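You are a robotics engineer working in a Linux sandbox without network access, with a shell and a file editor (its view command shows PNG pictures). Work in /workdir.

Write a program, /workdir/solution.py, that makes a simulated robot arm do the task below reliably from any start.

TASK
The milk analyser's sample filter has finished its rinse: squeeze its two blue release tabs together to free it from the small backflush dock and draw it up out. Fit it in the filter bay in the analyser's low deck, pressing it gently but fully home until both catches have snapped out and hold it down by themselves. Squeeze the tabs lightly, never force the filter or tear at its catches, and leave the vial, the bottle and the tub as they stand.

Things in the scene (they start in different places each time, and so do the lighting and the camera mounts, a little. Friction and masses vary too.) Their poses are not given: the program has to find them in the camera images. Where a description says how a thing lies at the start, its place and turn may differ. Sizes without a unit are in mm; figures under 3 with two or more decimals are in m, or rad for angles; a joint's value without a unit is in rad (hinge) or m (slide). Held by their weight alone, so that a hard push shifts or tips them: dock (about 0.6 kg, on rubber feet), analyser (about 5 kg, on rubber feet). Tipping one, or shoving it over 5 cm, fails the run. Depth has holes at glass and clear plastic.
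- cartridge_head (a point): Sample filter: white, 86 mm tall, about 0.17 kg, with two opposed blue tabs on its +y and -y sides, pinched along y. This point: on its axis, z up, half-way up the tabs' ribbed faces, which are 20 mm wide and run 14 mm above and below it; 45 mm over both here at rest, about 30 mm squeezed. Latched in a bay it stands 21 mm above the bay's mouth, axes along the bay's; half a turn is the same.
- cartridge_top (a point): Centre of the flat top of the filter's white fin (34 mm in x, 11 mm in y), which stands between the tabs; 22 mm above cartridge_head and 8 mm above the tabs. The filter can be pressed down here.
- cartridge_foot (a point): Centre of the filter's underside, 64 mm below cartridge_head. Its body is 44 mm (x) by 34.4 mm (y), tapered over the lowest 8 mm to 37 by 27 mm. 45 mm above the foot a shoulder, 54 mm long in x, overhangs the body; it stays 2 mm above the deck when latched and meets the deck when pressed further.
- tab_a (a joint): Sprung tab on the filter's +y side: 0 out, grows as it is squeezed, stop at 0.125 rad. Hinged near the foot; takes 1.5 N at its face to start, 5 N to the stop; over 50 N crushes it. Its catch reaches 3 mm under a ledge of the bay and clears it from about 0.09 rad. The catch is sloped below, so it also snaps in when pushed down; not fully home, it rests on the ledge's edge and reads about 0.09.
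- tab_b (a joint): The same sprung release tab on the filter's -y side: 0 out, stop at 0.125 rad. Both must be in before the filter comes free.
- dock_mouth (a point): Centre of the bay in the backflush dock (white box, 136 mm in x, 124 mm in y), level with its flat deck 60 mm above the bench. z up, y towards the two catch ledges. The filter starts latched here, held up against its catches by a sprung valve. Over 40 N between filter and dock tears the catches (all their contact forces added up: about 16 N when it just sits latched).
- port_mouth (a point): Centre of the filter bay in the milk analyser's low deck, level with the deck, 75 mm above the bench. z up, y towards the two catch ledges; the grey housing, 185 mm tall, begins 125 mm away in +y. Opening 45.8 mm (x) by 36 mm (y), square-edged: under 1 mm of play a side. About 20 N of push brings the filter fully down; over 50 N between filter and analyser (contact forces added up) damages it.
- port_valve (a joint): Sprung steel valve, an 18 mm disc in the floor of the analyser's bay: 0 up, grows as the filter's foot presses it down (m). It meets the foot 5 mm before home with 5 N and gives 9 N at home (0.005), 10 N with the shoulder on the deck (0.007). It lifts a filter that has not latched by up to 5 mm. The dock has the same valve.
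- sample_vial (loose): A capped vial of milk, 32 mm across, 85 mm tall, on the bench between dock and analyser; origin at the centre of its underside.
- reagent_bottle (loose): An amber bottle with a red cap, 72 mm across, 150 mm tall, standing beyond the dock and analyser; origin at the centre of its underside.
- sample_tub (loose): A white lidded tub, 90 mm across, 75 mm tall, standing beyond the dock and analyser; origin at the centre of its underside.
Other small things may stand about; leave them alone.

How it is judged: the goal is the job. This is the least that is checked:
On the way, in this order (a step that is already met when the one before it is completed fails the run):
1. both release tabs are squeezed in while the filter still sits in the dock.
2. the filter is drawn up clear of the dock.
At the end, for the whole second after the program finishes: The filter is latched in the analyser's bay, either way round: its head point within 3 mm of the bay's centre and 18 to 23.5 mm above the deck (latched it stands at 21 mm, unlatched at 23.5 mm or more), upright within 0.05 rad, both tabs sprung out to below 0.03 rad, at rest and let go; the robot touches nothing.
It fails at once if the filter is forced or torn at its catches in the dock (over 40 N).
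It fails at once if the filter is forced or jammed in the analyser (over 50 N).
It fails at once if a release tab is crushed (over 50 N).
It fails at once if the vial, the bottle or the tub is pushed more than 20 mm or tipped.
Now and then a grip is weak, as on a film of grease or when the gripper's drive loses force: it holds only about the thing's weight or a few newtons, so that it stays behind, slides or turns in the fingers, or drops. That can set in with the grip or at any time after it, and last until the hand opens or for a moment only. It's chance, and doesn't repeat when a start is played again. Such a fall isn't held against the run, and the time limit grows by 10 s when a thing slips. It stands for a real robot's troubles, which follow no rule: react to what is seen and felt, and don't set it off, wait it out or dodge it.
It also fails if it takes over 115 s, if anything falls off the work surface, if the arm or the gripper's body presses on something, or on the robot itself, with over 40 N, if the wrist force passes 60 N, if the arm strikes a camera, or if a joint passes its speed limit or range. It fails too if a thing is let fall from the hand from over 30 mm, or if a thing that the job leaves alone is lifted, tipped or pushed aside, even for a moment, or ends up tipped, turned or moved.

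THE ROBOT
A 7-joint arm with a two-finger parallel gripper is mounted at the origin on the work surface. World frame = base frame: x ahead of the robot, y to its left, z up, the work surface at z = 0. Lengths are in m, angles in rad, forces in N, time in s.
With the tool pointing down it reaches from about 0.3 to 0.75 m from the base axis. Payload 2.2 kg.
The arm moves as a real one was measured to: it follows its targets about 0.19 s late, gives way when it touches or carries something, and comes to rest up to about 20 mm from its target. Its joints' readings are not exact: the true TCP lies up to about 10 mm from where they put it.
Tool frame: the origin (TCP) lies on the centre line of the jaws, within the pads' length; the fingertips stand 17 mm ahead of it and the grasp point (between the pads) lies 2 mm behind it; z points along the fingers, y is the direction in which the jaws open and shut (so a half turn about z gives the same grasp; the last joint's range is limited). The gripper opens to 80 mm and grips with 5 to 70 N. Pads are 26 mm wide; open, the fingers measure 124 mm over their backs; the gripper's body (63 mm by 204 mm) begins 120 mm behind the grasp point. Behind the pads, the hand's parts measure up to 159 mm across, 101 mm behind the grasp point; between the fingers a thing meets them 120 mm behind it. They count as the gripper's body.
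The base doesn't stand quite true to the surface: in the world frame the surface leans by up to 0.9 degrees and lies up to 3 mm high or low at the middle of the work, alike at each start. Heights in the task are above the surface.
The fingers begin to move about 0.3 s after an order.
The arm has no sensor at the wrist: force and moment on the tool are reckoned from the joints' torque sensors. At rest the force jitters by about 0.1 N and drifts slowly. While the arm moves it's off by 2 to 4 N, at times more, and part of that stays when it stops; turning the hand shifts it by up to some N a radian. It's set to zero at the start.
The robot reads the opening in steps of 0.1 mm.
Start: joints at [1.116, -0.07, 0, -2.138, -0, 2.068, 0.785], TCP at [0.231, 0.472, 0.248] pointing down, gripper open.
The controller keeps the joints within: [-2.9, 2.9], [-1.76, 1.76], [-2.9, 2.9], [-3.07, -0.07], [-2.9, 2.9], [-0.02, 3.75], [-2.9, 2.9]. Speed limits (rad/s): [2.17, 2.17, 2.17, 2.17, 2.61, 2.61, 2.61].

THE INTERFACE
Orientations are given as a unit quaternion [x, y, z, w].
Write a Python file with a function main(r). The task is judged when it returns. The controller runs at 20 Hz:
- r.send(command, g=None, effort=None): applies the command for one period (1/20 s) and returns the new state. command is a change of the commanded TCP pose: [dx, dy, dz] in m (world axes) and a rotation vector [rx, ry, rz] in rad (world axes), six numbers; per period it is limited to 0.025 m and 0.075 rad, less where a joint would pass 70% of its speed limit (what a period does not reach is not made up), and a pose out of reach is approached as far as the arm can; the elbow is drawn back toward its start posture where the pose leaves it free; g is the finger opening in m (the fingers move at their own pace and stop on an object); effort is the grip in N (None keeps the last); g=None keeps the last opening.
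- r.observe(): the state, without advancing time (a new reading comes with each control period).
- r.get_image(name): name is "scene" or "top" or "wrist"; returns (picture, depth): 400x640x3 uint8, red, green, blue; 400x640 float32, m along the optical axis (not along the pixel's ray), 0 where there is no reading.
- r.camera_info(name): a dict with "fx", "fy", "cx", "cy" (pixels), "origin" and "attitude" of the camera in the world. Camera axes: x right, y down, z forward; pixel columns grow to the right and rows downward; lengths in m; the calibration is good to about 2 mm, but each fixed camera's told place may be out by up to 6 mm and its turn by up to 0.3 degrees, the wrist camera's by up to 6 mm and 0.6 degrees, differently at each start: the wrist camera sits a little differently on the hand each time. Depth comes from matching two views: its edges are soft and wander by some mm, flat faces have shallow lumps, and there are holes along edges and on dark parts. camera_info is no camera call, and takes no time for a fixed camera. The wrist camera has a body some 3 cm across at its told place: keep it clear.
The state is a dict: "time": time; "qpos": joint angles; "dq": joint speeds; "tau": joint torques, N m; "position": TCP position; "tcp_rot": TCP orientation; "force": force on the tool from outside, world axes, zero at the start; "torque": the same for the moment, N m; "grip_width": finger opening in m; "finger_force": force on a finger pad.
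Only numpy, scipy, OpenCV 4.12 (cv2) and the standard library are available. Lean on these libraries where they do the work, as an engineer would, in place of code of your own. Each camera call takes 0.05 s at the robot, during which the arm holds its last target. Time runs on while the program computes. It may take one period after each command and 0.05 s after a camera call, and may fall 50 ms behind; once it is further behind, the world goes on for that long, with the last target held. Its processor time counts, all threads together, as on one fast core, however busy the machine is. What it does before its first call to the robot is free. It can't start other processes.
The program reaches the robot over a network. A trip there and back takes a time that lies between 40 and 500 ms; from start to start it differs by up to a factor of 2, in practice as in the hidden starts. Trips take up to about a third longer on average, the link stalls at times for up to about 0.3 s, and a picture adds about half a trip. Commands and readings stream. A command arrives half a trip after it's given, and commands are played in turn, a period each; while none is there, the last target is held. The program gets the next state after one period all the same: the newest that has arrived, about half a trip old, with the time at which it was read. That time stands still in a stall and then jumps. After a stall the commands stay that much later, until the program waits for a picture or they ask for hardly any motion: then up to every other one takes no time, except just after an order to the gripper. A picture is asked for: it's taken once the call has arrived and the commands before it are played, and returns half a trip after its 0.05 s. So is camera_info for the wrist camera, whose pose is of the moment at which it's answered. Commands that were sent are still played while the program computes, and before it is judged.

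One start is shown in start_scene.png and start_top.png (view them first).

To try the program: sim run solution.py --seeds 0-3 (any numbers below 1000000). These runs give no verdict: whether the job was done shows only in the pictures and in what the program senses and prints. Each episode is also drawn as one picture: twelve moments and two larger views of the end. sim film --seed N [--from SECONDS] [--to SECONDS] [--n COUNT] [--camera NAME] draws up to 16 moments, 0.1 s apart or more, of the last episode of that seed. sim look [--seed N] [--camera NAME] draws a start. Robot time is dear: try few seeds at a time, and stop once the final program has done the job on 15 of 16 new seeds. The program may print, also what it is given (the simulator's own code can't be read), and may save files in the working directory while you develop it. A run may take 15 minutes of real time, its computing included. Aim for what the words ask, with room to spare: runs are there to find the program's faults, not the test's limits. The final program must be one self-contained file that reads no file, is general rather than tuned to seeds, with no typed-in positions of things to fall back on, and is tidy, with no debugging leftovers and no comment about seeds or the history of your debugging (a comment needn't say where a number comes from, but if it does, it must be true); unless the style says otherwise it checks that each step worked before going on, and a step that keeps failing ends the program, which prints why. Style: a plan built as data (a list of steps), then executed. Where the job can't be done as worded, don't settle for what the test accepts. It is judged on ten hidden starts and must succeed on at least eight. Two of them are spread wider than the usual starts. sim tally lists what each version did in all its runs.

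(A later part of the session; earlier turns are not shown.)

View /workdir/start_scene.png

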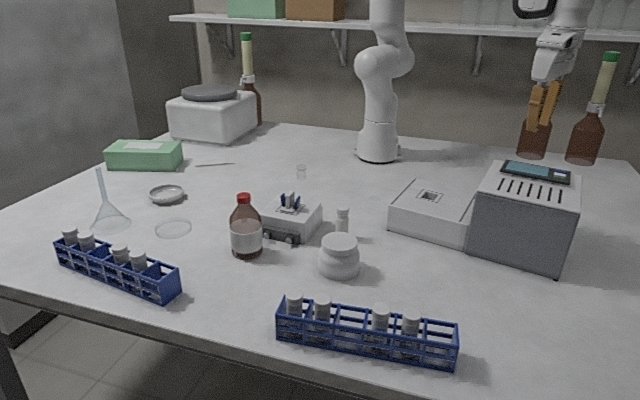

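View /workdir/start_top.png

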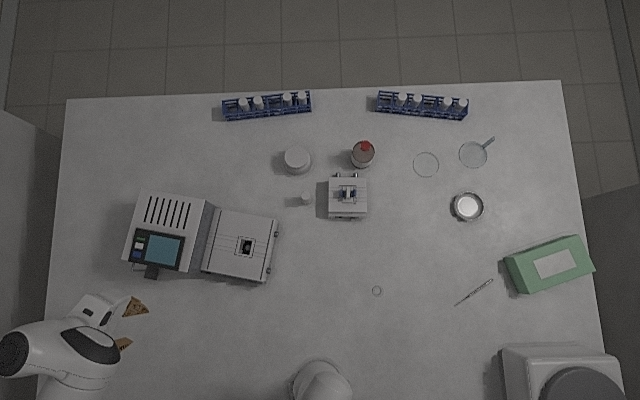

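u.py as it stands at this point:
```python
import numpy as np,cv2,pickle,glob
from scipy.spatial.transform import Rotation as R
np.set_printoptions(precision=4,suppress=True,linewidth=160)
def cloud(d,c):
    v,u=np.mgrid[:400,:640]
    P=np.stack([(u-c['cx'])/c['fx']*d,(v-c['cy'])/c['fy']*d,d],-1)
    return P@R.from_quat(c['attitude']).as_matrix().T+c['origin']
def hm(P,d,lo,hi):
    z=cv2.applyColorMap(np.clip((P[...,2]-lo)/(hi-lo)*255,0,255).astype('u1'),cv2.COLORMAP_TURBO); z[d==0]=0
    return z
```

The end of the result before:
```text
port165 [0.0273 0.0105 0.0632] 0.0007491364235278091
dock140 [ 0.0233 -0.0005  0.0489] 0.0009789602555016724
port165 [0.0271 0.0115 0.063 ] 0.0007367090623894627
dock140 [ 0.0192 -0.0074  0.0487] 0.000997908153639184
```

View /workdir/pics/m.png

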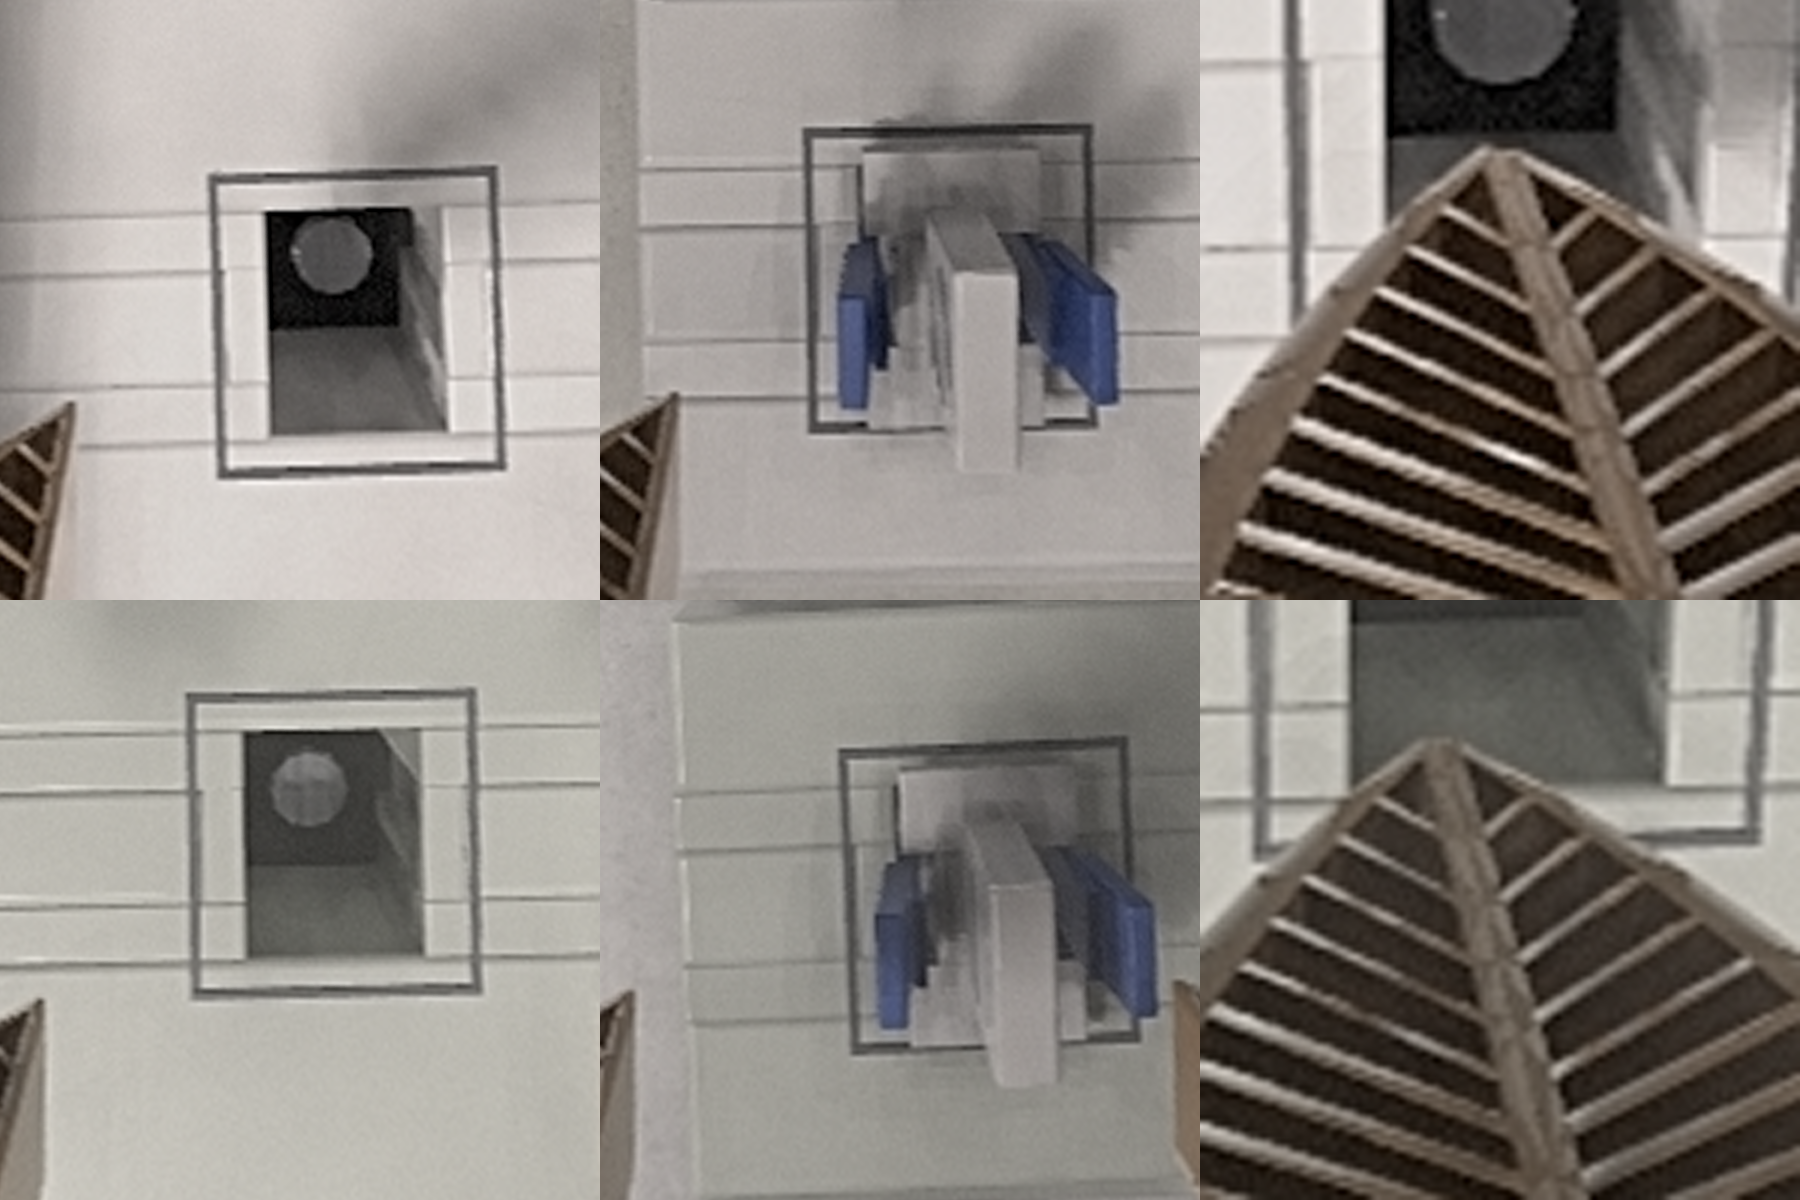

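```bash
cd /workdir; cat > a2.py <<'E'
from u import *
DH=[(0,.333,0),(0,0,-1),(0,.316,1),(.0825,0,1),(-.0825,.384,-1),(0,0,1),(.088,0,1)]
def fk(q):
    T=np.eye(4);Z=[];O=[]
    for (a,d,al),t in zip(DH,q):
        A=np.eye(4);A[:3,:3]=R.from_euler('x',al*np.pi/2).as_matrix();A[0,3]=a
        B=np.eye(4);B[:3,:3]=R.from_euler('z',t).as_matrix();B[2,3]=d
        T=T@A@B;Z.append(T[:3,2]);O.append(T[:3,3])
    return T,np.array(Z),np.array(O)
if __name__=='__main__':
 for f in ('585','519'):
  o=pickle.load(open(f'data/e1_{f}.pkl','rb'))
  L=o['log']
  s=L[0][2];T,Z,O=fk(s['qpos']);print(T[:3,:3].T@(s['position']-T[:3,3]),(R.from_matrix(T[:3,:3]).inv()*R.from_quat(s['tcp_rot'])).as_rotvec())
  prev=None
  for i in range(7,len(L)-10,8):
    p,q,_=L[i-0]; s=L[i+6][2]
    if np.linalg.norm(L[i][0]-L[i-4][0])>1e-4 or np.linalg.norm(L[i][0]-L[i+2][0])>2e-3: continue
    T,Z,O=fk(s['qpos']);J=np.vstack([np.cross(Z,s['position']-O).T,Z.T])
    e=np.r_[p-s['position'],(R.from_quat(q)*R.from_quat(s['tcp_rot']).inv()).as_rotvec()]
    if f=='585':print(round(s['time'],1),(np.linalg.pinv(J)@e*1e3).round(1),(s['qpos']*1e3).round(1))
 rows=[]
 for f in sorted(glob.glob('data/e0*')):
    o=pickle.load(open(f,'rb'));(im,d),c=o['wrist'];s=o['s']
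    P=(cloud(d,c)-s['position'])@R.from_quat(s['tcp_rot']).as_matrix()
    k=(d>0)&(P[...,2]<.03)&(P[...,2]>-.1);p=P[k]*1000;col=im[k][:,::-1]
    A=np.zeros((480,1000,3),'u1')
    A[((p[:,2]+95)*4).astype(int).clip(0,479),((p[:,1]+80)*4).astype(int).clip(0,999)]=col
    A[((p[:,2]+95)*4).astype(int).clip(0,479),((p[:,0]+205)*4).astype(int).clip(0,999)]=255
    for x in (-40+80,40+80,205,218,192):cv2.line(A,(x*4,0),(x*4,480),(0,255,0))
    cv2.line(A,(0,448),(999,448),(0,255,0));rows.append(A)
 cv2.imwrite('pics/m.png',np.vstack([np.hstack(rows[:2]),np.hstack(rows[2:])]))
E
python3 a2.py
```

View /workdir/pics/m.png

```text
[-0.     -0.      0.2953] [ 0.    -0.    -0.785]
5.5 [ 1.6 -7.8 -0.7 -4.4  3.4 18.7  9. ] [  475.9   428.1  -185.5 -1604.     80.7  2002.1   796.2]
6.8 [  4.4 -10.6  -2.9  -4.8  -5.5  16.4  11.4] [  433.2   428.1  -135.7 -1604.     68.   2005.7   806.7]
8.0 [ 3.7  0.4 -2.6 -2.4 -4.1 23.7 10.7] [  406.5   448.1  -102.2 -1649.4    56.8  2073.8   813. ]
8.3 [ 3.8 -1.5 -2.7 -1.8 -4.5 20.7 10.9] [  395.6   449.5   -89.4 -1650.1    50.8  2077.    816.6]
9.6 [ 3.9 -2.  -2.7 -1.8 -4.8 20.4 11. ] [  380.9   449.5   -72.2 -1650.1    42.5  2077.6   821.6]
10.8 [ 3.7 -1.  -2.7 -1.8 -3.7 21.5 10.4] [  365.9   487.6   -54.  -1682.3    36.   2148.4   825.4]
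12.1 [ 3.8 -1.2 -2.8 -1.9 -3.9 21.1 10.5] [  357.1   487.6   -43.8 -1682.3    30.4  2148.9   828.8]
12.5 [ 3.7 -1.2 -2.7 -1.9 -3.9 21.1 10.5] [  356.7   487.6   -43.3 -1682.3    30.1  2148.9   829. ]
12.9 [ 3.7 -1.3 -2.7 -1.9 -3.9 21.1 10.5] [  354.1   487.6   -40.3 -1682.3    28.4  2149.    830.1]
14.2 [ 3.8 -1.4 -2.7 -1.9 -3.9 21.  10.5] [  349.2   487.6   -34.6 -1682.3    25.2  2149.1   832. ]
17.4 [ -8.7  22.    7.1  45.8  23.9 -32.4 -13.7] [ -234.7   331.8  -262.  -1707.8    73.   2035.9   759.3]
17.8 [ -7.4  13.3   2.5  33.5  14.4 -29.7  -7.6] [ -256.8   338.9  -233.4 -1695.3    73.   2033.7   759.3]
20.2 [ 3.3 -4.2 -2.9 -4.1 -5.3 20.8 10.1] [ -352.5   396.3  -128.  -1722.8    63.8  2094.4   759.4]
21.4 [ 3.6 -5.5 -3.1 -4.2 -5.8 19.7 11.3] [ -380.9   396.3   -95.9 -1722.8    50.   2096.    767. ]
22.6 [ 3.3  1.  -2.9 -4.3 -4.5 26.2 10.6] [ -397.6   423.6   -76.1 -1751.5    44.3  2152.7   770.4]
23.0 [ 3.3 -1.4 -3.1 -3.8 -4.8 22.5 10.7] [ -404.6   425.7   -68.  -1752.     40.6  2156.4   772.8]
24.4 [ 3.4 -1.7 -3.1 -3.8 -5.  22.3 10.8] [ -416.2   425.7   -55.1 -1752.     34.3  2156.8   776.7]
24.8 [ 3.1  2.2 -3.1  2.3 -4.8 20.  10.7] [ -417.3   425.7   -52.4 -1752.     32.9  2156.9   778.6]
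25.2 [ 3.   6.1 -3.   8.5 -4.7 17.6 10.8] [ -421.    425.7   -47.2 -1752.     30.4  2157.    781.1]
25.6 [ 3.  10.  -3.  14.7 -4.7 15.3 10.9] [ -423.6   425.7   -43.2 -1752.     28.5  2157.2   783.2]
26.0 [ 2.9 13.9 -3.  20.9 -4.7 13.  10.9] [ -425.9   425.7   -39.3 -1752.     26.6  2157.3   785.4]
26.4 [ 3.  16.3 -2.9 24.5 -4.7 10.7 11.1] [ -427.6   427.2   -36.5 -1749.3    25.2  2157.3   787.1]
26.8 [ 2.8 16.5 -3.  25.4 -4.6  8.4 11. ] [ -429.1   431.1   -33.6 -1743.9    23.8  2157.3   789.1]
27.2 [ 2.9 11.2 -2.9 17.8 -4.6 10.7 10.2] [ -431.8   432.3   -31.7 -1742.5    22.6  2157.3   789.6]
27.6 [ 2.5  7.3 -3.  11.6 -4.5 12.9  9.5] [ -433.3   432.3   -30.6 -1742.5    21.9  2157.3   789.6]
28.0 [ 2.9  3.3 -2.7  5.3 -4.7 15.2  9.2] [ -436.2   432.3   -29.  -1742.5    21.   2157.3   789.6]
28.4 [ 2.8 -0.7 -2.7 -0.9 -4.7 17.5  8.5] [ -438.    432.3   -28.1 -1742.5    20.4  2157.3   789.6]
28.8 [ 2.7 -4.7 -2.6 -7.1 -4.7 19.8  7.8] [ -439.5   432.3   -27.4 -1742.5    19.9  2157.3   789.6]
29.2 [  2.4  -8.7  -2.6 -12.   -4.6  22.    6.9] [ -440.7   432.3   -26.8 -1743.9    19.5  2157.3   789.6]
29.6 [  3.4 -10.7  -2.9 -13.6  -5.3  23.1   9.6] [ -441.5   432.3   -24.3 -1745.4    19.1  2157.3   789.6]
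30.0 [  4.  -12.7  -3.2 -15.8  -5.7  24.2  11.4] [ -441.5   432.3   -22.5 -1746.4    18.7  2157.4   790.3]
30.4 [  4.4 -14.7  -3.2 -17.7  -6.1  24.4  12. ] [ -441.5   432.3   -20.6 -1747.6    18.2  2158.4   792.4]
30.8 [  4.9 -16.6  -3.2 -19.5  -6.6  24.4  12.6] [ -441.5   432.3   -18.7 -1748.8    17.7  2159.4   794.4]
31.1 [  5.5 -18.6  -3.1 -21.5  -7.1  24.7  13.4] [ -441.5   432.3   -17.2 -1749.8    17.4  2160.3   796.2]
31.6 [  5.7 -20.5  -3.4 -23.   -7.6  24.5  13.6] [ -441.5   432.3   -14.8 -1751.4    16.9  2161.6   798.7]
31.9 [  4.1 -18.6  -3.9 -19.9  -7.2  23.2  11.4] [ -441.5   432.3   -14.8 -1751.5    16.7  2161.8   798.7]
32.4 [  2.7 -16.7  -4.2 -16.8  -6.9  22.    9.2] [ -441.9   432.3   -14.8 -1751.5    16.5  2161.9   798.7]
32.8 [  2.7 -14.7  -3.6 -13.7  -6.9  20.8   7.4] [ -444.5   432.3   -14.8 -1751.5    16.2  2161.9   798.7]
33.2 [  2.2 -12.8  -3.4 -10.7  -6.8  19.6   5.4] [ -446.2   432.3   -14.8 -1751.5    16.   2161.9   798.8]
33.6 [  1.6 -10.8  -3.2  -7.6  -6.7  18.5   3.5] [ -447.9   432.3   -14.8 -1751.5    15.8  2162.    798.7]
34.0 [ 1.3 -8.8 -2.8 -4.5 -6.6 17.3  1.5] [ -449.9   432.3   -14.8 -1751.5    15.5  2162.    798.7]
34.4 [  1.4 -10.7  -2.8  -3.3  -6.6  14.2   1.6] [ -450.    432.3   -14.8 -1751.5    15.4  2162.    798.7]
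34.8 [  1.3 -12.2  -2.8  -2.   -6.6  11.1   1.7] [ -450.    431.9   -14.8 -1751.5    15.4  2162.    798.8]
35.2 [  1.3 -11.7  -2.8  -0.8  -6.6   8.1   1.7] [ -450.    429.6   -14.8 -1751.4    15.3  2162.    798.7]
35.6 [  1.3 -11.6  -2.8   0.3  -6.6   5.    1.8] [ -450.    427.8   -14.8 -1751.2    15.2  2162.    798.7]
36.0 [  1.3 -11.8  -2.8   1.3  -6.6   1.9   1.8] [ -450.    426.1   -14.8 -1750.8    15.1  2162.    798.7]
36.4 [  1.3 -11.5  -2.8   2.2  -6.6  -1.2   1.9] [ -450.    424.1   -14.8 -1750.4    15.1  2162.    798.7]
36.8 [ 1.3 -9.5 -2.7  0.9 -6.5  1.9  1.8] [ -450.    423.9   -14.8 -1750.4    15.   2162.    798.7]
37.2 [ 1.2 -7.6 -2.7 -0.3 -6.4  4.9  1.8] [ -450.    423.9   -14.8 -1750.4    15.   2162.    798.7]
37.5 [ 1.2 -5.8 -2.7 -1.6 -6.3  8.1  1.7] [ -450.    423.9   -14.8 -1750.4    14.9  2162.    798.7]
38.0 [ 1.2 -4.  -2.6 -2.9 -6.2 11.1  1.7] [ -450.    423.9   -14.8 -1750.4    14.9  2162.    798.7]
[-0.     -0.      0.2953] [ 0.    -0.    -0.785]
```

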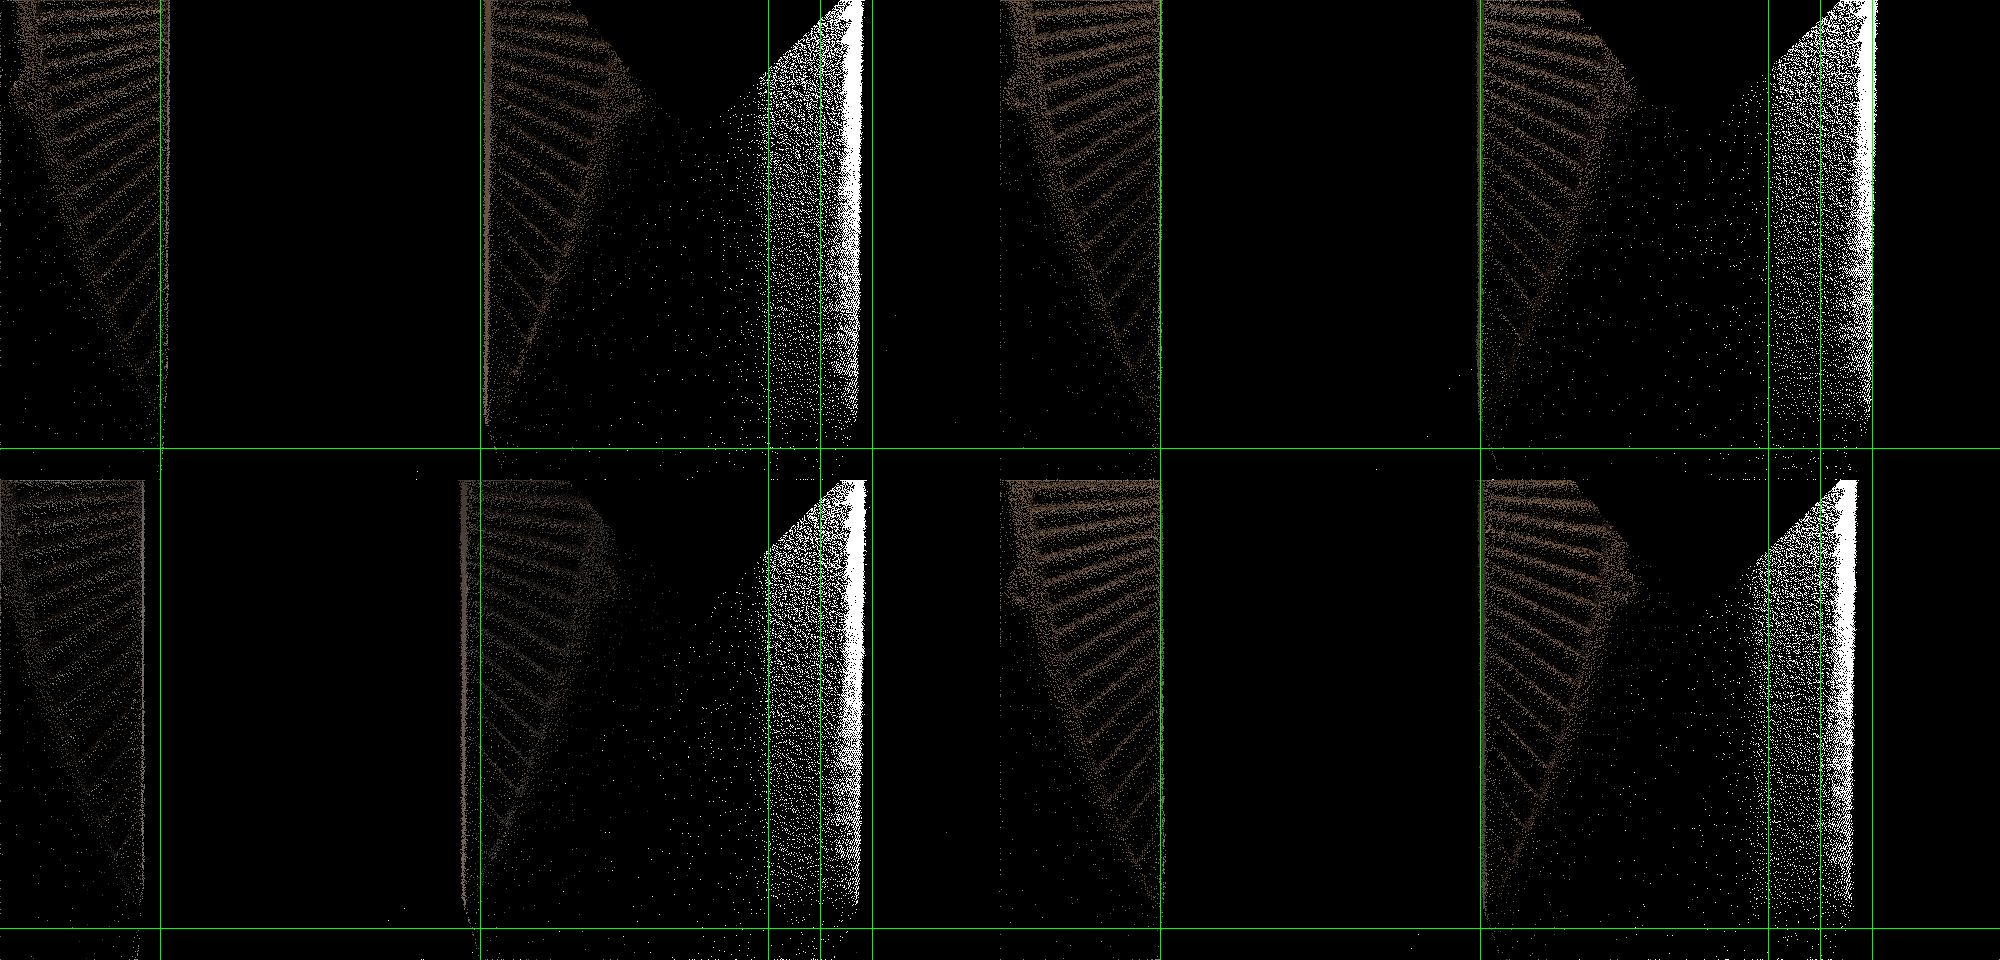

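```bash
cd /workdir; cat > p1.py <<'E'
"""Move the sample filter from the backflush dock to the milk analyser's bay and latch it there."""
from collections import Counter, deque, namedtuple

import cv2
import numpy as np
from scipy import ndimage, optimize
from scipy.spatial.transform import Rotation

MM = 1e-3
PERIOD = 0.05
UP = np.array([0.0, 0.0, 1.0])

# Sizes. Heights on the filter are counted from its head point.
DOCK_DECK, PORT_DECK, HOUSING_TOP = 60 * MM, 75 * MM, 185 * MM
FOOT, FIN_TOP, LATCHED = 64 * MM, 22 * MM, 21 * MM
OUTLINE = np.array([29.9, 28.2]) * MM   # half sizes of the dark line printed round each bay
FINGERTIP = 17 * MM
GRIP_HEIGHT = 6 * MM                    # TCP above the head point: the fingertips clear the shoulder

# Gripper openings and forces.
WIDE, AROUND_TABS = 80 * MM, 62 * MM
SQUEEZED = (26 * MM, 32.5 * MM)
GRIP_FORCE, SEAT_FORCE, PRESS_FORCE = 15.0, 8.0, 21.0


class StepFailed(Exception):
    """A step's check failed; `resume` names the step to go on from (None: the step's own default)."""

    def __init__(self, why, resume=None):
        super().__init__(why)
        self.resume = resume


# ---------------------------------------------------------------- geometry

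class Pose:
    """A rigid transform."""

    def __init__(self, p=(0, 0, 0), rot=None):
        self.p = np.array(p, float)
        self.rot = Rotation.identity() if rot is None else rot

    def __mul__(self, other):
        return Pose(self.apply(other.p), self.rot * other.rot)

    def apply(self, points):
        return np.asarray(points) @ self.rot.as_matrix().T + self.p

    def inv(self):
        return Pose(-self.rot.inv().apply(self.p), self.rot.inv())

    def axis(self, i):
        return self.rot.as_matrix()[:, i]

    def yaw(self):
        x = self.axis(0)
        return np.arctan2(x[1], x[0])

    def moved(self, twist):
        """This pose after a shift and a turn about its own origin, both in the parent's axes."""
        return Pose(self.p + twist[:3], Rotation.from_rotvec(twist[3:]) * self.rot)

    def raised(self, height):
        return Pose(self.p + height * UP, self.rot)

    def minus(self, other):
        return np.r_[self.p - other.p, (self.rot * other.rot.inv()).as_rotvec()]


def turn(axis, angle):
    return Pose(rot=Rotation.from_euler(axis, angle))


def above(height):
    return Pose((0, 0, height))


POINT_DOWN = turn('x', np.pi)
GRIP = above(GRIP_HEIGHT) * POINT_DOWN   # the tool in the filter's frame


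def fit_plane(points, tolerance):
    """Coefficients of z = a x + b y + c through the bulk of the points."""
    design = np.c_[points[:, :2], np.ones(len(points))]
    keep = abs(points[:, 2] - np.median(points[:, 2])) < 8 * tolerance
    for limit in np.geomspace(4 * tolerance, tolerance, 5):
        plane = np.linalg.lstsq(design[keep], points[keep, 2], rcond=None)[0]
        keep = abs(design @ plane - points[:, 2]) < limit
    return plane


def pose_on_plane(plane, xy, yaw):
    normal = np.array([-plane[0], -plane[1], 1.0])
    lean = Rotation.align_vectors([normal], [UP])[0]
    return Pose((*xy, plane @ [*xy, 1]), lean * Rotation.from_euler('z', yaw))


# ---------------------------------------------------------------- vision

class View:
    """One picture with its depth turned into world points."""

    def __init__(self, picture, depth, lens, camera):
        self.picture, self.depth, self.lens, self.camera = picture, depth, lens, camera
        self.valid = depth > 0
        v, u = np.indices(depth.shape, dtype=np.float32)
        self.rays = np.dstack([(u - lens['cx']) / lens['fx'], (v - lens['cy']) / lens['fy'], np.ones_like(u)])
        self.points = self.points_in(Pose())

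    def points_in(self, frame):
        to_frame = frame.inv() * self.camera
        matrix = np.c_[to_frame.rot.as_matrix(), to_frame.p]
        return cv2.transform(self.rays * self.depth[..., None], matrix)

    def sample(self, image, frame, points):
        """Values of `image` where the points, given in `frame`, appear."""
        c = (self.camera.inv() * frame).apply(points)
        u = c[..., 0] / c[..., 2] * self.lens['fx'] + self.lens['cx']
        v = c[..., 1] / c[..., 2] * self.lens['fy'] + self.lens['cy']
        return cv2.remap(image, u.astype(np.float32), v.astype(np.float32), cv2.INTER_LINEAR)

    def blueness(self):
        red, green, blue = cv2.split(self.picture.astype(np.float32))
        return (blue - np.maximum(red, green)) / (blue + 20)


def camera_pose(info):
    return Pose(info['origin'], Rotation.from_quat(info['attitude']))


def find_decks(view, heights, level, sides):
    """Yield (yaw of an edge, mask of what it encloses) for each flat top of about this height and size."""
    flat = (view.valid & (abs(heights - level) < 8 * MM)).astype(np.uint8)
    solid = cv2.morphologyEx(flat, cv2.MORPH_CLOSE, np.ones((3, 3)))
    solid = cv2.morphologyEx(solid, cv2.MORPH_OPEN, np.ones((5, 5)))
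    labels, count = ndimage.label(solid)
    for label in 1 + np.flatnonzero(np.bincount(labels.ravel())[1:] > 400):
        deck = labels == label
        _, size, angle = cv2.minAreaRect(view.points[deck & (flat > 0)][:, :2])
        inside = ndimage.binary_fill_holes(deck) & ~deck & view.valid
        if sides[0] < min(size) and max(size) < sides[1] and inside.sum() > 30:
            yield np.radians(angle), inside


def yaw_across(edge_yaw, y_direction):
    """Of a box's edge directions, the yaw whose y axis lies along y_direction and whose x axis points ahead."""
    yaws = (edge_yaw + np.arange(4) * np.pi / 2 + np.pi) % (2 * np.pi) - np.pi
    yaws = yaws[np.argsort(abs(yaws))[:2]]
    return max(yaws, key=lambda a: abs(np.dot((-np.sin(a), np.cos(a)), y_direction)))


def survey_bench(view):
    """The bench plane and the rough poses of the dock's and the analyser's bays, from the top camera."""
    x, y, z = np.moveaxis(view.points, -1, 0)
    bench = fit_plane(view.points[view.valid & (abs(z) < 0.03) & (abs(x - 0.5) < 0.3) & (abs(y) < 0.5)][::7], 4 * MM)
    heights = z - bench[0] * x - bench[1] * y - bench[2]
    dock = port = None
    for yaw, inside in find_decks(view, heights, DOCK_DECK, (0.10, 0.16)):
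        centre = view.points[inside].mean(0)[:2]
        near = view.valid & (np.hypot(x - centre[0], y - centre[1]) < 40 * MM) & (view.blueness() > 0.08)
        if near.sum() >= 6:
            spread = np.cov(view.points[near][:, :2].T, aweights=view.blueness()[near])
            across = np.linalg.eigh(spread)[1][:, 1]
            dock = pose_on_plane(bench, centre, yaw_across(yaw, across)).raised(DOCK_DECK)
    for yaw, inside in find_decks(view, heights, PORT_DECK, (0.16, 0.26)):
        rays = view.points[inside] - view.camera.p
        drop = view.camera.p[2] - np.median(z[inside] - heights[inside]) - PORT_DECK
        centre = (view.camera.p - rays * drop / rays[:, 2:]).mean(0)[:2]
        housing = view.valid & (abs(heights - HOUSING_TOP) < 12 * MM) & (np.hypot(x - centre[0], y - centre[1]) < 0.28)
        if housing.sum() > 300:
            towards = np.median(view.points[housing], axis=0)[:2] - centre
            port = pose_on_plane(bench, centre, yaw_across(yaw, towards)).raised(PORT_DECK)
    if dock is None or port is None:
        raise StepFailed('the top camera does not show the ' + ('dock' if dock is None else 'analyser'))
    return bench, dock, port


def finger_offset(view, tool, opening):
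    """How far from their true place the wrist camera sees the open fingers, in tool axes."""
    points = view.points_in(tool)
    x, y, z = np.moveaxis(points, -1, 0)
    fingers = view.valid & (z > -0.065) & (z < 0.03) & (abs(x) < 0.025) & (abs(y) < 0.09)
    face = fingers & (z < -0.01) & (abs(y) > opening / 2 + 8 * MM)
    if face.sum() < 1000:
        raise StepFailed('the wrist camera does not show the fingers')
    front = np.median(x[face])
    face = cv2.morphologyEx((fingers & (abs(x - front) < 3 * MM)).astype(np.uint8), cv2.MORPH_OPEN, np.ones((3, 3))) > 0
    backs = []
    for side in (1, -1):
        edge = []
        for level in np.arange(-40, -4, 2) * MM:
            band = face & (abs(z - level) < 1 * MM) & (side * y > 0)
            if band.any():
                edge.append((side * y[band]).max() + FINGER_TAPER * level)
        backs.append(np.median(edge))
    return np.array([front - FINGER_FRONT, (backs[0] - backs[1]) / 2,
                     (np.mean(backs) - opening / 2 - FINGER_BACK) / FINGER_TAPER])


FINGER_FRONT, FINGER_BACK, FINGER_TAPER = 10.5 * MM, 8 * MM, 0.38


def locate_bay(view, guess, reach, swing):
    """Pose of a bay's mouth from the outline printed round it, sought within `reach` and `swing` of the guess."""
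    local = view.points_in(guess)
    deck = view.valid & (abs(local[..., 2]) < 20 * MM) & (abs(local[..., :2]).max(-1) < 75 * MM)
    if deck.sum() < 2000:
        raise StepFailed('no deck in the wrist picture')
    plane = fit_plane(local[deck][::3], 1.5 * MM)
    frame = guess * pose_on_plane(plane, (0, 0), 0)

    cell = 0.5 * MM
    half = int((OUTLINE[0] * 1.3 + reach) / cell)
    grid = np.dstack([*(np.indices((2 * half + 1,) * 2) - half) * cell, np.zeros((2 * half + 1,) * 2)])
    grey = view.sample(cv2.cvtColor(view.picture, cv2.COLOR_RGB2GRAY).astype(np.float32), frame, grid)
    covered = (view.valid & (view.points_in(frame)[..., 2] > 4 * MM)).astype(np.float32)
    covered = cv2.dilate(view.sample(covered, frame, grid), np.ones((5, 5))) > 0.1
    dark = 1 - grey / (cv2.morphologyEx(grey, cv2.MORPH_CLOSE, np.ones((9, 9))) + 1)
    dark[covered] = 0
    dark = cv2.GaussianBlur(np.clip(dark, 0, 0.6), (0, 0), 1.2)

    run = np.linspace(-1, 1, 50)
    one = np.ones_like(run)
    outline = np.vstack([np.c_[one, run], np.c_[-one, run], np.c_[run, one], np.c_[run, -one]]) * OUTLINE / cell

    def turned(angle):
        return outline @ Rotation.from_euler('z', angle).as_matrix()[:2, :2].T

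    def darkness(fit):
        return ndimage.map_coordinates(dark, (turned(fit[2] / 50) + fit[:2] + half).T, order=1)

    rim = half - int(reach / cell)
    candidates = []
    for angle in np.arange(-swing, swing + 0.01, 0.03):
        stencil = np.zeros((2 * rim + 1,) * 2, np.float32)
        stencil[tuple(np.rint(turned(angle) + rim).astype(int).T)] = 1
        _, score, _, (col, row) = cv2.minMaxLoc(cv2.matchTemplate(dark, stencil, cv2.TM_CCORR))
        candidates.append((score / stencil.sum(), row + rim - half, col + rim - half, angle * 50))
    start = np.array(max(candidates)[1:])
    fit = optimize.minimize(lambda f: -darkness(f).mean(), start, method='Nelder-Mead',
                            options=dict(initial_simplex=start + np.vstack([np.zeros(3), np.eye(3)]), xatol=0.05)).x
    seen = (darkness(fit) > 0.15).reshape(4, -1).mean(1)
    log('bay', seen, fit, darkness(fit).mean())
    if seen[:2].max() < 0.5 or seen[2:].max() < 0.4 or seen.mean() < 0.35:
        raise StepFailed("the bay's outline is not in the wrist picture")
    return frame * Pose((*fit[:2] * cell, 0)) * turn('z', fit[2] / 50)


# ---------------------------------------------------------------- arm

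class Arm:
    """Streams commands. An integrator (`bias`) takes up the arm's friction and sag."""

    def __init__(self, robot):
        self.robot = robot
        self.state = robot.observe()
        self.target = self.commanded = self.pose
        self.bias = np.zeros(6)
        self.opening = WIDE
        self.lag = 0.5
        self.sent = deque([self.target] * 30, maxlen=30)
        self.forces = deque([self.state['force']], maxlen=3)
        self.lens = self.mount = None

    @property
    def pose(self):
        return Pose(self.state['position'], Rotation.from_quat(self.state['tcp_rot']))

    @property
    def width(self):
        return self.state['grip_width']

    @property
    def force(self):
        return np.mean(self.forces, axis=0)

    def tick(self, target=None, correct=(1, 1, 1, 1, 1, 1)):
        """One control period; `correct` weighs the integrator on each world axis."""
        self.target = target or self.target
        self.sent.append(self.target)
        error = self.sent[-min(int(self.lag / PERIOD) + 1, len(self.sent))].minus(self.pose)
        scale = np.repeat([1 * MM, 0.004], 3)
        rate = (0.4 * np.clip(error, -8 * scale, 8 * scale) + 0.7 * np.clip(error, -scale, scale)) / self.lag
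        self.bias = np.clip(self.bias + rate * PERIOD * np.asarray(correct), -20 * scale, 20 * scale)
        command = self.target.moved(self.bias)
        self.state = self.robot.send(command.minus(self.commanded), self.opening, GRIP_FORCE)
        self.commanded = command
        self.forces.append(self.state['force'])

    def move(self, goal, speed=0.3, correct=(0,) * 6, watch=None):
        """A smooth straight move. Ends early, returning True, once `watch` does."""
        start = self.target
        twist = goal.minus(start)
        distance, angle = np.linalg.norm(twist[:3]), np.linalg.norm(twist[3:])
        duration = max(1.5 * distance / speed, 1.5 * angle / 1.0, np.sqrt(6 * distance / 1.2), 0.2)
        for t in np.linspace(0, 1, int(duration / PERIOD) + 2)[1:]:
            self.tick(start.moved(twist * t * t * (3 - 2 * t)), correct)
            if watch and watch():
                return True
        return False

    def hold(self, seconds, correct=(0,) * 6, until=None):
        for _ in range(int(seconds / PERIOD)):
            self.tick(correct=correct)
            if until and until():
                return True
        return False

    def settle(self, tolerance=0.8 * MM, seconds=3.0, watch=None):
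        """Integrate until the arm stands at its target."""
        errors = deque(maxlen=4)

        def there():
            error = self.target.minus(self.pose) * [1, 1, 0.5, 0.1, 0.1, 0.1]
            errors.append(max(np.linalg.norm(error[:3]), np.linalg.norm(error[3:])))
            return (watch and watch()) or (len(errors) == errors.maxlen and max(errors) < tolerance)

        self.hold(self.lag * 0.6, until=watch)
        self.hold(seconds, (1,) * 6, there)
        log('settle', self.target.minus(self.pose) * 1e3, self.bias * 1e3)

    def set_opening(self, opening):
        """Order the fingers and wait until they have come to rest."""
        self.opening = opening
        widths = deque(maxlen=5)

        def resting():
            widths.append((self.state['time'], self.width))
            span = np.ptp(widths, axis=0)
            return span[0] > 0.14 and span[1] < 0.25 * MM

        self.hold(self.lag + 0.35)
        self.hold(2.5, until=resting)

    def look(self, name='wrist'):
        picture, depth = self.robot.get_image(name)
        self.state = self.robot.observe()
        if name != 'wrist':
            info = self.robot.camera_info(name)
            return View(picture, depth, info, camera_pose(info))
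        if self.mount is None:
            self.lens = self.robot.camera_info(name)
            self.mount = self.pose.inv() * camera_pose(self.lens)
        return View(picture, depth, self.lens, self.pose * self.mount)
E
cat > p2.py <<'E'

LEVEL=(1,1,0,1,1,1)
def main(r):
    arm=Arm(r); DEV['arm']=arm
    bench,dock,port=survey_bench(arm.look('top'))
    t=arm.state['time']; v=arm.look(); log('trip',(arm.robot.observe()['time']-t)/2)
    off=finger_offset(v,arm.pose,arm.width); log('off',off*1e3)
    arm.mount=Pose(-off)*arm.mount
    arm.move(arm.target.raised(.03))
    h=port*above(.1)*POINT_DOWN
    arm.move(h.raised(.09)); arm.move(h); arm.settle(3*MM,1)
    p=locate_bay(arm.look(),port,.025,.15); log('port',p.minus(port)*1e3); port=p
    arm.move(h.raised(.03))
    h=dock*above(.09)*POINT_DOWN
    arm.opening=AROUND_TABS
    arm.move(h.raised(.05)); arm.move(h); arm.settle(3*MM,1)
    p=locate_bay(arm.look(),dock,.025,.15); log('dock',p.minus(dock)*1e3); dock=p
    g=dock*above(LATCHED)*GRIP
    arm.move(g.raised(.035),.1,LEVEL); arm.settle()
    p=locate_bay(arm.look(),dock,.005,.03); log('dock',p.minus(dock)*1e3); dock=p
    g=dock*above(LATCHED)*GRIP
    arm.move(g,.06,LEVEL); arm.settle()
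    log('f',arm.force)
    arm.set_opening(0); log('grip',arm.width,arm.state['finger_force'],arm.force,g.minus(arm.pose)*1e3)
    p=locate_bay(arm.look(),dock,.005,.03); log('dock',p.minus(dock)*1e3); DEV['dock']=p
    if not SQUEEZED[0]<arm.width<SQUEEZED[1]: return
    f0=arm.force
    if arm.move(dock*above(LATCHED+.06)*GRIP,.04,watch=lambda: arm.force[2]-f0[2]<-16): log('stuck'); return
    arm.move(arm.target.raised(.05)); arm.hold(.5); arm.look()
    h=port*above(FOOT+.012)*GRIP
    arm.move(h.raised(.04)); arm.move(h,.08,LEVEL); arm.settle()
    p=locate_bay(arm.look(),port,.006,.03); log('port',p.minus(port)*1e3); port=p;DEV['port']=p
    arm.move(port*above(FOOT+.006)*GRIP,.03,LEVEL); arm.settle(); arm.look()
    f0=arm.force
    push=lambda: arm.force[2]-f0[2]
    arm.move(port*above(FOOT-.008)*GRIP,.025,LEVEL,lambda:push()>8)
    arm.move(port*above(LATCHED-.015)*GRIP,.025,watch=lambda:push()>8)
    arm.hold(.6); log('in',(port.inv()*arm.pose).p*1e3,arm.force-f0)
    arm.look()
    arm.set_opening(AROUND_TABS)
    arm.move(port*above(.075)*POINT_DOWN,.1); arm.settle(2*MM,1); arm.look()
    arm.set_opening(0)
    arm.move(port*above(LATCHED+FIN_TOP+FINGERTIP+.009)*POINT_DOWN,.05,LEVEL); arm.settle();arm.look()
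    f0=arm.force
    arm.move(port*above(LATCHED+FIN_TOP+FINGERTIP-.04)*POINT_DOWN,.015,LEVEL,watch=lambda:push()>16)
    arm.hold(1); log('press',(port.inv()*arm.pose).p*1e3,arm.force-f0)
    arm.move(port*above(.085)*POINT_DOWN,.1); arm.set_opening(WIDE); arm.look()
E
cat > harness.py <<'E'

import pickle as _pk
DEV={'log':[],'views':[],'ticks':[]}
def log(*a):
    np.set_printoptions(precision=2,suppress=True,linewidth=200)
    t=DEV['r'].observe()['time'] if 'r' in DEV else 0
    print(f'{t:.1f}',*[round(float(x),4) if isinstance(x,(float,np.floating)) else x for x in a])
_tick=Arm.tick; _look=Arm.look; _main=main
def _pp(p): return np.r_[p.p,p.rot.as_quat()]
def tick(self,*a,**k):
    _tick(self,*a,**k); DEV['ticks'].append((_pp(self.target),self.bias.copy(),self.opening,self.state))
def look(self,*a,**k):
    v=_look(self,*a,**k); DEV['views'].append((a,v.picture,v.depth,v.lens,_pp(v.camera),self.state)); return v
Arm.tick=tick; Arm.look=look
def main(r):
    DEV['r']=r
    try: _main(r)
    finally:
        key=int(abs(r.camera_info('top')['origin'][0])*1e6)%10000
        print('key',key)
        _pk.dump({k:(_pp(v) if isinstance(v,Pose) else v) for k,v in DEV.items() if k not in('r','arm')},open(f'/workdir/data/r_{key}.pkl','wb'))
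E
cat p1.py p2.py harness.py > dev.py
python3 -c "
from u import *
from dev import *
for f in sorted(glob.glob('data/e0*')):
    o=pickle.load(open(f,'rb'));(im,d),c=o['top']
    b,dk,pt=survey_bench(View(im,d,c,camera_pose(c)));print(dk.p,dk.yaw(),pt.p,pt.yaw())
    (im,d),c=o['wrist'];s=o['s']
    print(finger_offset(View(im,d,c,camera_pose(c)),Pose(s['position'],R.from_quat(s['tcp_rot'])),.0805)*1e3)
import time
for f in ('585','519'):
  o=pickle.load(open(f'data/e1_{f}.pkl','rb'));im,d,c=o['top']
  b,dk,pt=survey_bench(View(im,d,c,camera_pose(c)))
  for n,(im,d),c,s in o['pics']:
    if n in('start','closed'):continue
    v=View(im,d,c,camera_pose(c));t=time.time();p=locate_bay(v,pt if n[0]=='p' else dk,.025,.15);print(n,p.p*1e3,p.rot.as_rotvec()*1e3,time.time()-t)
    if s['grip_width']>.07:print('   ',finger_offset(v,Pose(s['position'],R.from_quat(s['tcp_rot'])),s['grip_width'])*1e3)
"
```

```text
Traceback (most recent call last):
  File "<string>", line 6, in <module>
    b,dk,pt=survey_bench(View(im,d,c,camera_pose(c)));print(dk.p,dk.yaw(),pt.p,pt.yaw())
            ~~~~~~~~~~~~^^^^^^^^^^^^^^^^^^^^^^^^^^^^^
  File "/workdir/dev.py", line 158, in survey_bench
    for yaw, inside in find_decks(view, heights, DOCK_DECK, (0.10, 0.16)):
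                       ~~~~~~~~~~^^^^^^^^^^^^^^^^^^^^^^^^^^^^^^^^^^^^^^^^
  File "/workdir/dev.py", line 139, in find_decks
    _, size, angle = cv2.minAreaRect(view.points[deck & (flat > 0)][:, :2])
                     ~~~~~~~~~~~~~~~^^^^^^^^^^^^^^^^^^^^^^^^^^^^^^^^^^^^^^^
cv2.error: OpenCV(4.12.0) /io/opencv/modules/imgproc/src/convhull.cpp:143: error: (-215:Assertion failed) total >= 0 && (depth == CV_32F || depth == CV_32S) in function 'convexHull'
```

```bash
cd /workdir; sed -i 's/view.points\[deck & (flat > 0)\]\[:, :2\])/view.points[deck \& (flat > 0)][:, :2].astype(np.float32))/; s/return cv2.transform(self.rays \* self.depth\[..., None\], matrix)/return cv2.transform(self.rays * self.depth[..., None], matrix)/; s/np.ones_like(u)\])/np.ones_like(u)]).astype(np.float32)/' p1.py
cat p1.py p2.py harness.py > dev.py
cat > t1.py <<'E'
from u import *
from dev import *
for f in sorted(glob.glob('data/e0*')):
    o=pickle.load(open(f,'rb'));(im,d),c=o['top']
    b,dk,pt=survey_bench(View(im,d,c,camera_pose(c)));print(dk.p,dk.yaw(),pt.p,pt.yaw())
    (im,d),c=o['wrist'];s=o['s']
    print(finger_offset(View(im,d,c,camera_pose(c)),Pose(s['position'],R.from_quat(s['tcp_rot'])),.0805)*1e3)
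import time
for f in ('585','519'):
  o=pickle.load(open(f'data/e1_{f}.pkl','rb'));im,d,c=o['top']
  b,dk,pt=survey_bench(View(im,d,c,camera_pose(c)))
  for n,(im,d),c,s in o['pics']:
    if n in('start','closed'):continue
    v=View(im,d,c,camera_pose(c));t=time.time();p=locate_bay(v,pt if n[0]=='p' else dk,.025,.15);print(n,p.p*1e3,p.rot.as_rotvec()*1e3,time.time()-t)
    if s['grip_width']>.07:print('   ',finger_offset(v,Pose(s['position'],R.from_quat(s['tcp_rot'])),s['grip_width'])*1e3)
E
python3 t1.py
```

```text
[ 0.5859 -0.2934  0.0579] -0.4851576059514108 [0.6284 0.2036 0.0788] 0.2503818097460861
[-2.1007  2.8738 15.5877]
[ 0.4407 -0.3725  0.0582] 0.06302447879823174 [0.5751 0.0799 0.0773] 0.023920719699085803
[ 1.39    0.9745 16.0964]
[ 0.5194 -0.263   0.0516] 0.43530707545150443 [0.5226 0.2247 0.0728] -0.05850704432714292
[-1.5141 -3.4149 17.1676]
[ 0.4252 -0.1718  0.06  ] -0.39845057420386704 [0.6236 0.202  0.0815] 0.0014290004074543076
[-3.7107  1.057  17.1079]
0.0 bay [1. 1. 1. 1.] [  3.55 -11.98   1.92] 0.4177
port200 [631.52 198.23  82.51] [  6.34 -29.22 288.67] 0.2396993637084961
    [-2.04  2.03 16.43]
0.0 bay [1. 1. 1. 1.] [  2.63 -11.34   1.93] 0.4228
port165 [630.99 198.42  82.59] [  6.1  -29.25 288.87] 0.2201380729675293
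    [-2.04  2.76 16.84]
0.0 bay [1.   0.44 0.48 0.58] [  1.3  -10.7    1.85] 0.27
port130 [630.27 198.57  82.55] [  6.28 -28.92 287.33] 0.22707533836364746
0.0 bay [1.   0.36 1.   0.52] [ -0.04 -16.89   1.41] 0.2875
dock220 [ 581.93 -300.96   62.77] [   8.18  -24.14 -457.1 ] 0.24355030059814453
    [-1.98  2.2  15.62]
0.0 bay [1.   0.36 1.   0.48] [ -1.35 -18.84   1.39] 0.2948
dock170 [ 580.9  -301.51   62.61] [   5.12  -22.96 -457.37] 0.22324705123901367
    [-2.07  2.75 15.86]
0.0 bay [1.   0.34 1.   0.46] [ -2.   -18.24   1.42] 0.3024
dock140 [ 580.75 -301.09   62.6 ] [   5.18  -23.23 -456.77] 0.21759510040283203
    [-2.03  2.81 16.64]
0.0 bay [1. 1. 1. 1.] [27.79 -4.86  1.49] 0.3567
port200 [536.26 221.41  80.  ] [ 11.1  -26.56 -28.7 ] 0.21547698974609375
    [-1.51 -3.36 17.23]
0.0 bay [1. 1. 1. 1.] [26.87 -4.78  1.55] 0.3649
port165 [535.8  221.47  80.07] [ 11.15 -26.67 -27.64] 0.21686410903930664
    [-1.54 -2.88 17.31]
0.0 bay [1.   0.52 0.72 0.86] [25.54 -4.63  1.45] 0.2699
port130 [535.14 221.58  80.11] [ 11.08 -26.35 -29.55] 0.21776723861694336
0.0 bay [1.   0.5  1.   0.48] [ -2.98 -29.65   1.93] 0.2211
dock220 [ 524.27 -277.16   60.71] [-11.13 -17.63 473.75] 0.2125246524810791
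    [-1.57 -2.3  17.45]
0.0 bay [0.88 0.4  1.   0.48] [ -2.4  -27.98   2.04] 0.2144
dock170 [ 524.18 -276.28   60.77] [-11.59 -17.61 476.05] 0.21059823036193848
    [-1.55 -2.9  18.55]
0.0 bay [1.   0.36 1.   0.48] [ -2.26 -27.07   2.08] 0.2324
dock140 [ 524.05 -275.84   60.84] [-11.2  -16.67 476.81] 0.2158510684967041
    [-1.54 -3.03 16.92]
```

```bash
cd /workdir; sed -i 's/10.5 \* MM, 8 \* MM, 0.38/9.5 * MM, 14.3 * MM, 0.38/; s/darkness(fit) > 0.15/darkness(fit) > 0.12/' p1.py; cat p1.py p2.py harness.py > dev.py; sim run dev.py --seeds 0-1
```

```text
seed 0: ran (58.84 s, 0.35 s of it while the program computed)
  peaks (forces smoothed over 0.04 s; joint_speed as a share of its limit): {'wrist_N': 15.51, 'joint_speed': 0.22}
  printed:
    1.2 trip 0.4417
    1.2 off [-1.05  3.21 -0.82]
    5.9 settle [ 0.16  0.12  4.79  4.83 -8.26 -4.74] [  3.11   3.4    1.37  19.2  -14.63 -14.43]
    6.7 bay [1. 1. 1. 1.] [ 6.13 -3.38  1.8 ] 0.4207
    6.7 port [  3.35  -0.92   3.47   1.04 -19.76  35.74]
    11.3 settle [ -1.24  -5.94   2.66 -22.53   3.94  16.97] [  5.37  -2.79   1.1    1.78 -22.29   4.12]
    11.9 bay [1.   0.36 1.   0.46] [  1.26 -15.21   1.57] 0.3015
    11.9 dock [ -3.03  -7.06   3.91 -16.25 -12.76  31.12]
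    13.6 settle [-0.27  0.45  0.1   0.06  0.14 -3.03] [  1.73  -5.96  -1.11 -14.22 -10.99  17.68]
    14.1 bay [1.   0.36 1.   0.48] [-2.82  2.6  -0.01] 0.2978
    14.1 dock [-0.69  1.79 -0.24  3.26  0.67 -0.06]
    17.5 settle [ 0.54 -0.27  0.85  1.13 -0.37  4.2 ] [  5.66  -6.53   1.69 -13.53 -11.36  -7.8 ]
    17.5 f [ 3.   -6.12 -0.34]
    18.8 grip 0.0274 15.0219 [-1.51 -2.79  3.89] [-1.22  1.7  -1.86  5.48  3.54  0.56]
    19.3 bay [1.   0.   0.52 0.42] [-0.8   1.42 -0.  ] 0.2235
    19.3 dock [-0.05  0.81  0.08  0.63  1.12 -0.07]
    29.7 settle [-5.1  -2.71  1.69 -8.3   2.34  1.22] [ -1.21   1.01  10.24  18.02 -14.72   7.3 ]
    30.4 bay [1.   0.   0.82 0.24] [-4.79 -1.73  0.08] 0.2221
    30.4 port [-2.05 -1.51  0.04 -4.72  1.43  1.47]
    33.0 settle [ 0.12  0.28  0.29  1.92  3.27 -0.95] [  1.61   2.46   7.75  20.59 -22.84   7.47]
    38.0 in [-0.22 -0.16 29.19] [ 0.73 -0.89  6.01]
    42.0 settle [-0.17  0.28 -1.81 -3.9  14.68 -0.72] [-3.04  0.72  6.29  5.45 11.33  5.64]
    47.6 settle [ 0.57 -0.19 -0.13  0.31 -4.83  0.57] [  8.14   4.23   1.05  14.88 -10.07   1.27]
    54.1 press [ 1.84  0.34 53.09] [ 0.68 -0.66 15.07]
    key 6727
seed 1: ran (59.26 s, 0.32 s of it while the program computed)
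  peaks (forces smoothed over 0.04 s; joint_speed as a share of its limit): {'wrist_N': 17.57, 'joint_speed': 0.34}
  printed:
    1.0 trip 0.3417
    1.0 off [-0.52 -3.1   0.61]
    5.4 settle [-0.54  1.52  3.11 13.02 -4.49 -3.48] [  2.76   4.3    2.41  24.49 -13.87 -11.8 ]
    6.0 bay [1. 1. 1. 1.] [28.84 -9.86  1.5 ] 0.3585
    6.0 port [ 14.04  -5.87   8.23  -1.3  -21.24  29.79]
    10.6 settle [ -1.89  -5.34  -0.02 -23.57   5.27  14.58] [  4.42  -2.21   0.44   2.09 -21.35   7.66]
    11.1 bay [1.   0.26 1.   0.42] [ -3.67 -36.24   2.09] 0.2187
    11.1 dock [  5.9  -17.32   9.82 -25.74 -10.38  41.49]
    14.8 settle [-1.21  0.11  0.72  0.25  2.34  2.12] [  4.87  -6.49  -0.71 -12.25   2.37 -10.63]
    15.3 bay [1.   0.36 1.   0.48] [ 0.22  3.53 -0.05] 0.2433
    15.3 dock [-0.71  1.61 -0.22  3.45  0.97 -1.03]
    19.4 settle [-0.61  0.01  0.1   1.69  5.83 -0.22] [ -3.56  -1.23   6.09 -12.5   -7.56  -6.86]
    19.4 f [-0.38 -1.15 -0.69]
    20.6 grip 0.0273 15.0102 [-0.51 -1.14  2.56] [-1.4   0.29 -5.89  4.8  13.99  0.1 ]
    21.1 bay [1.   0.   0.56 0.46] [ 0.2   1.46 -0.  ] 0.1727
    21.1 dock [-0.25  0.69 -0.04 -0.68  0.8  -0.1 ]
    31.3 settle [-1.55 -0.22  1.9   0.86  2.95 -5.08] [  2.2    4.54   4.41  25.52 -10.42   7.12]
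    31.8 bay [1.   0.   0.82 0.72] [-2.81 -1.62  0.01] 0.2177
    31.8 port [-1.42 -0.77 -0.32 -2.05  2.04  0.24]
    33.9 settle [ 0.45  0.05 -0.17 -0.55  0.11  0.36] [  4.51   3.09   2.87  18.   -20.7    7.61]
    38.8 in [ 0.94 -0.45 27.76] [-0.08 -1.54  9.59]
    42.9 settle [-2.99 -0.04  2.58 -0.26 11.75 -1.43] [-1.7   0.79  6.96  7.35  9.44  4.52]
    48.3 settle [ 2.89  0.61  0.59  2.24 -9.1  -1.53] [ 2.19  3.74 -0.43 17.65 -3.61  7.18]
    54.7 press [ 1.48  0.99 53.34] [-3.3   0.04 17.21]
    key 8103
seed 0 drawn, picture: /workdir/pics/film_8_0.png
seed 1 drawn, picture: /workdir/pics/film_8_1.png
2 run
```

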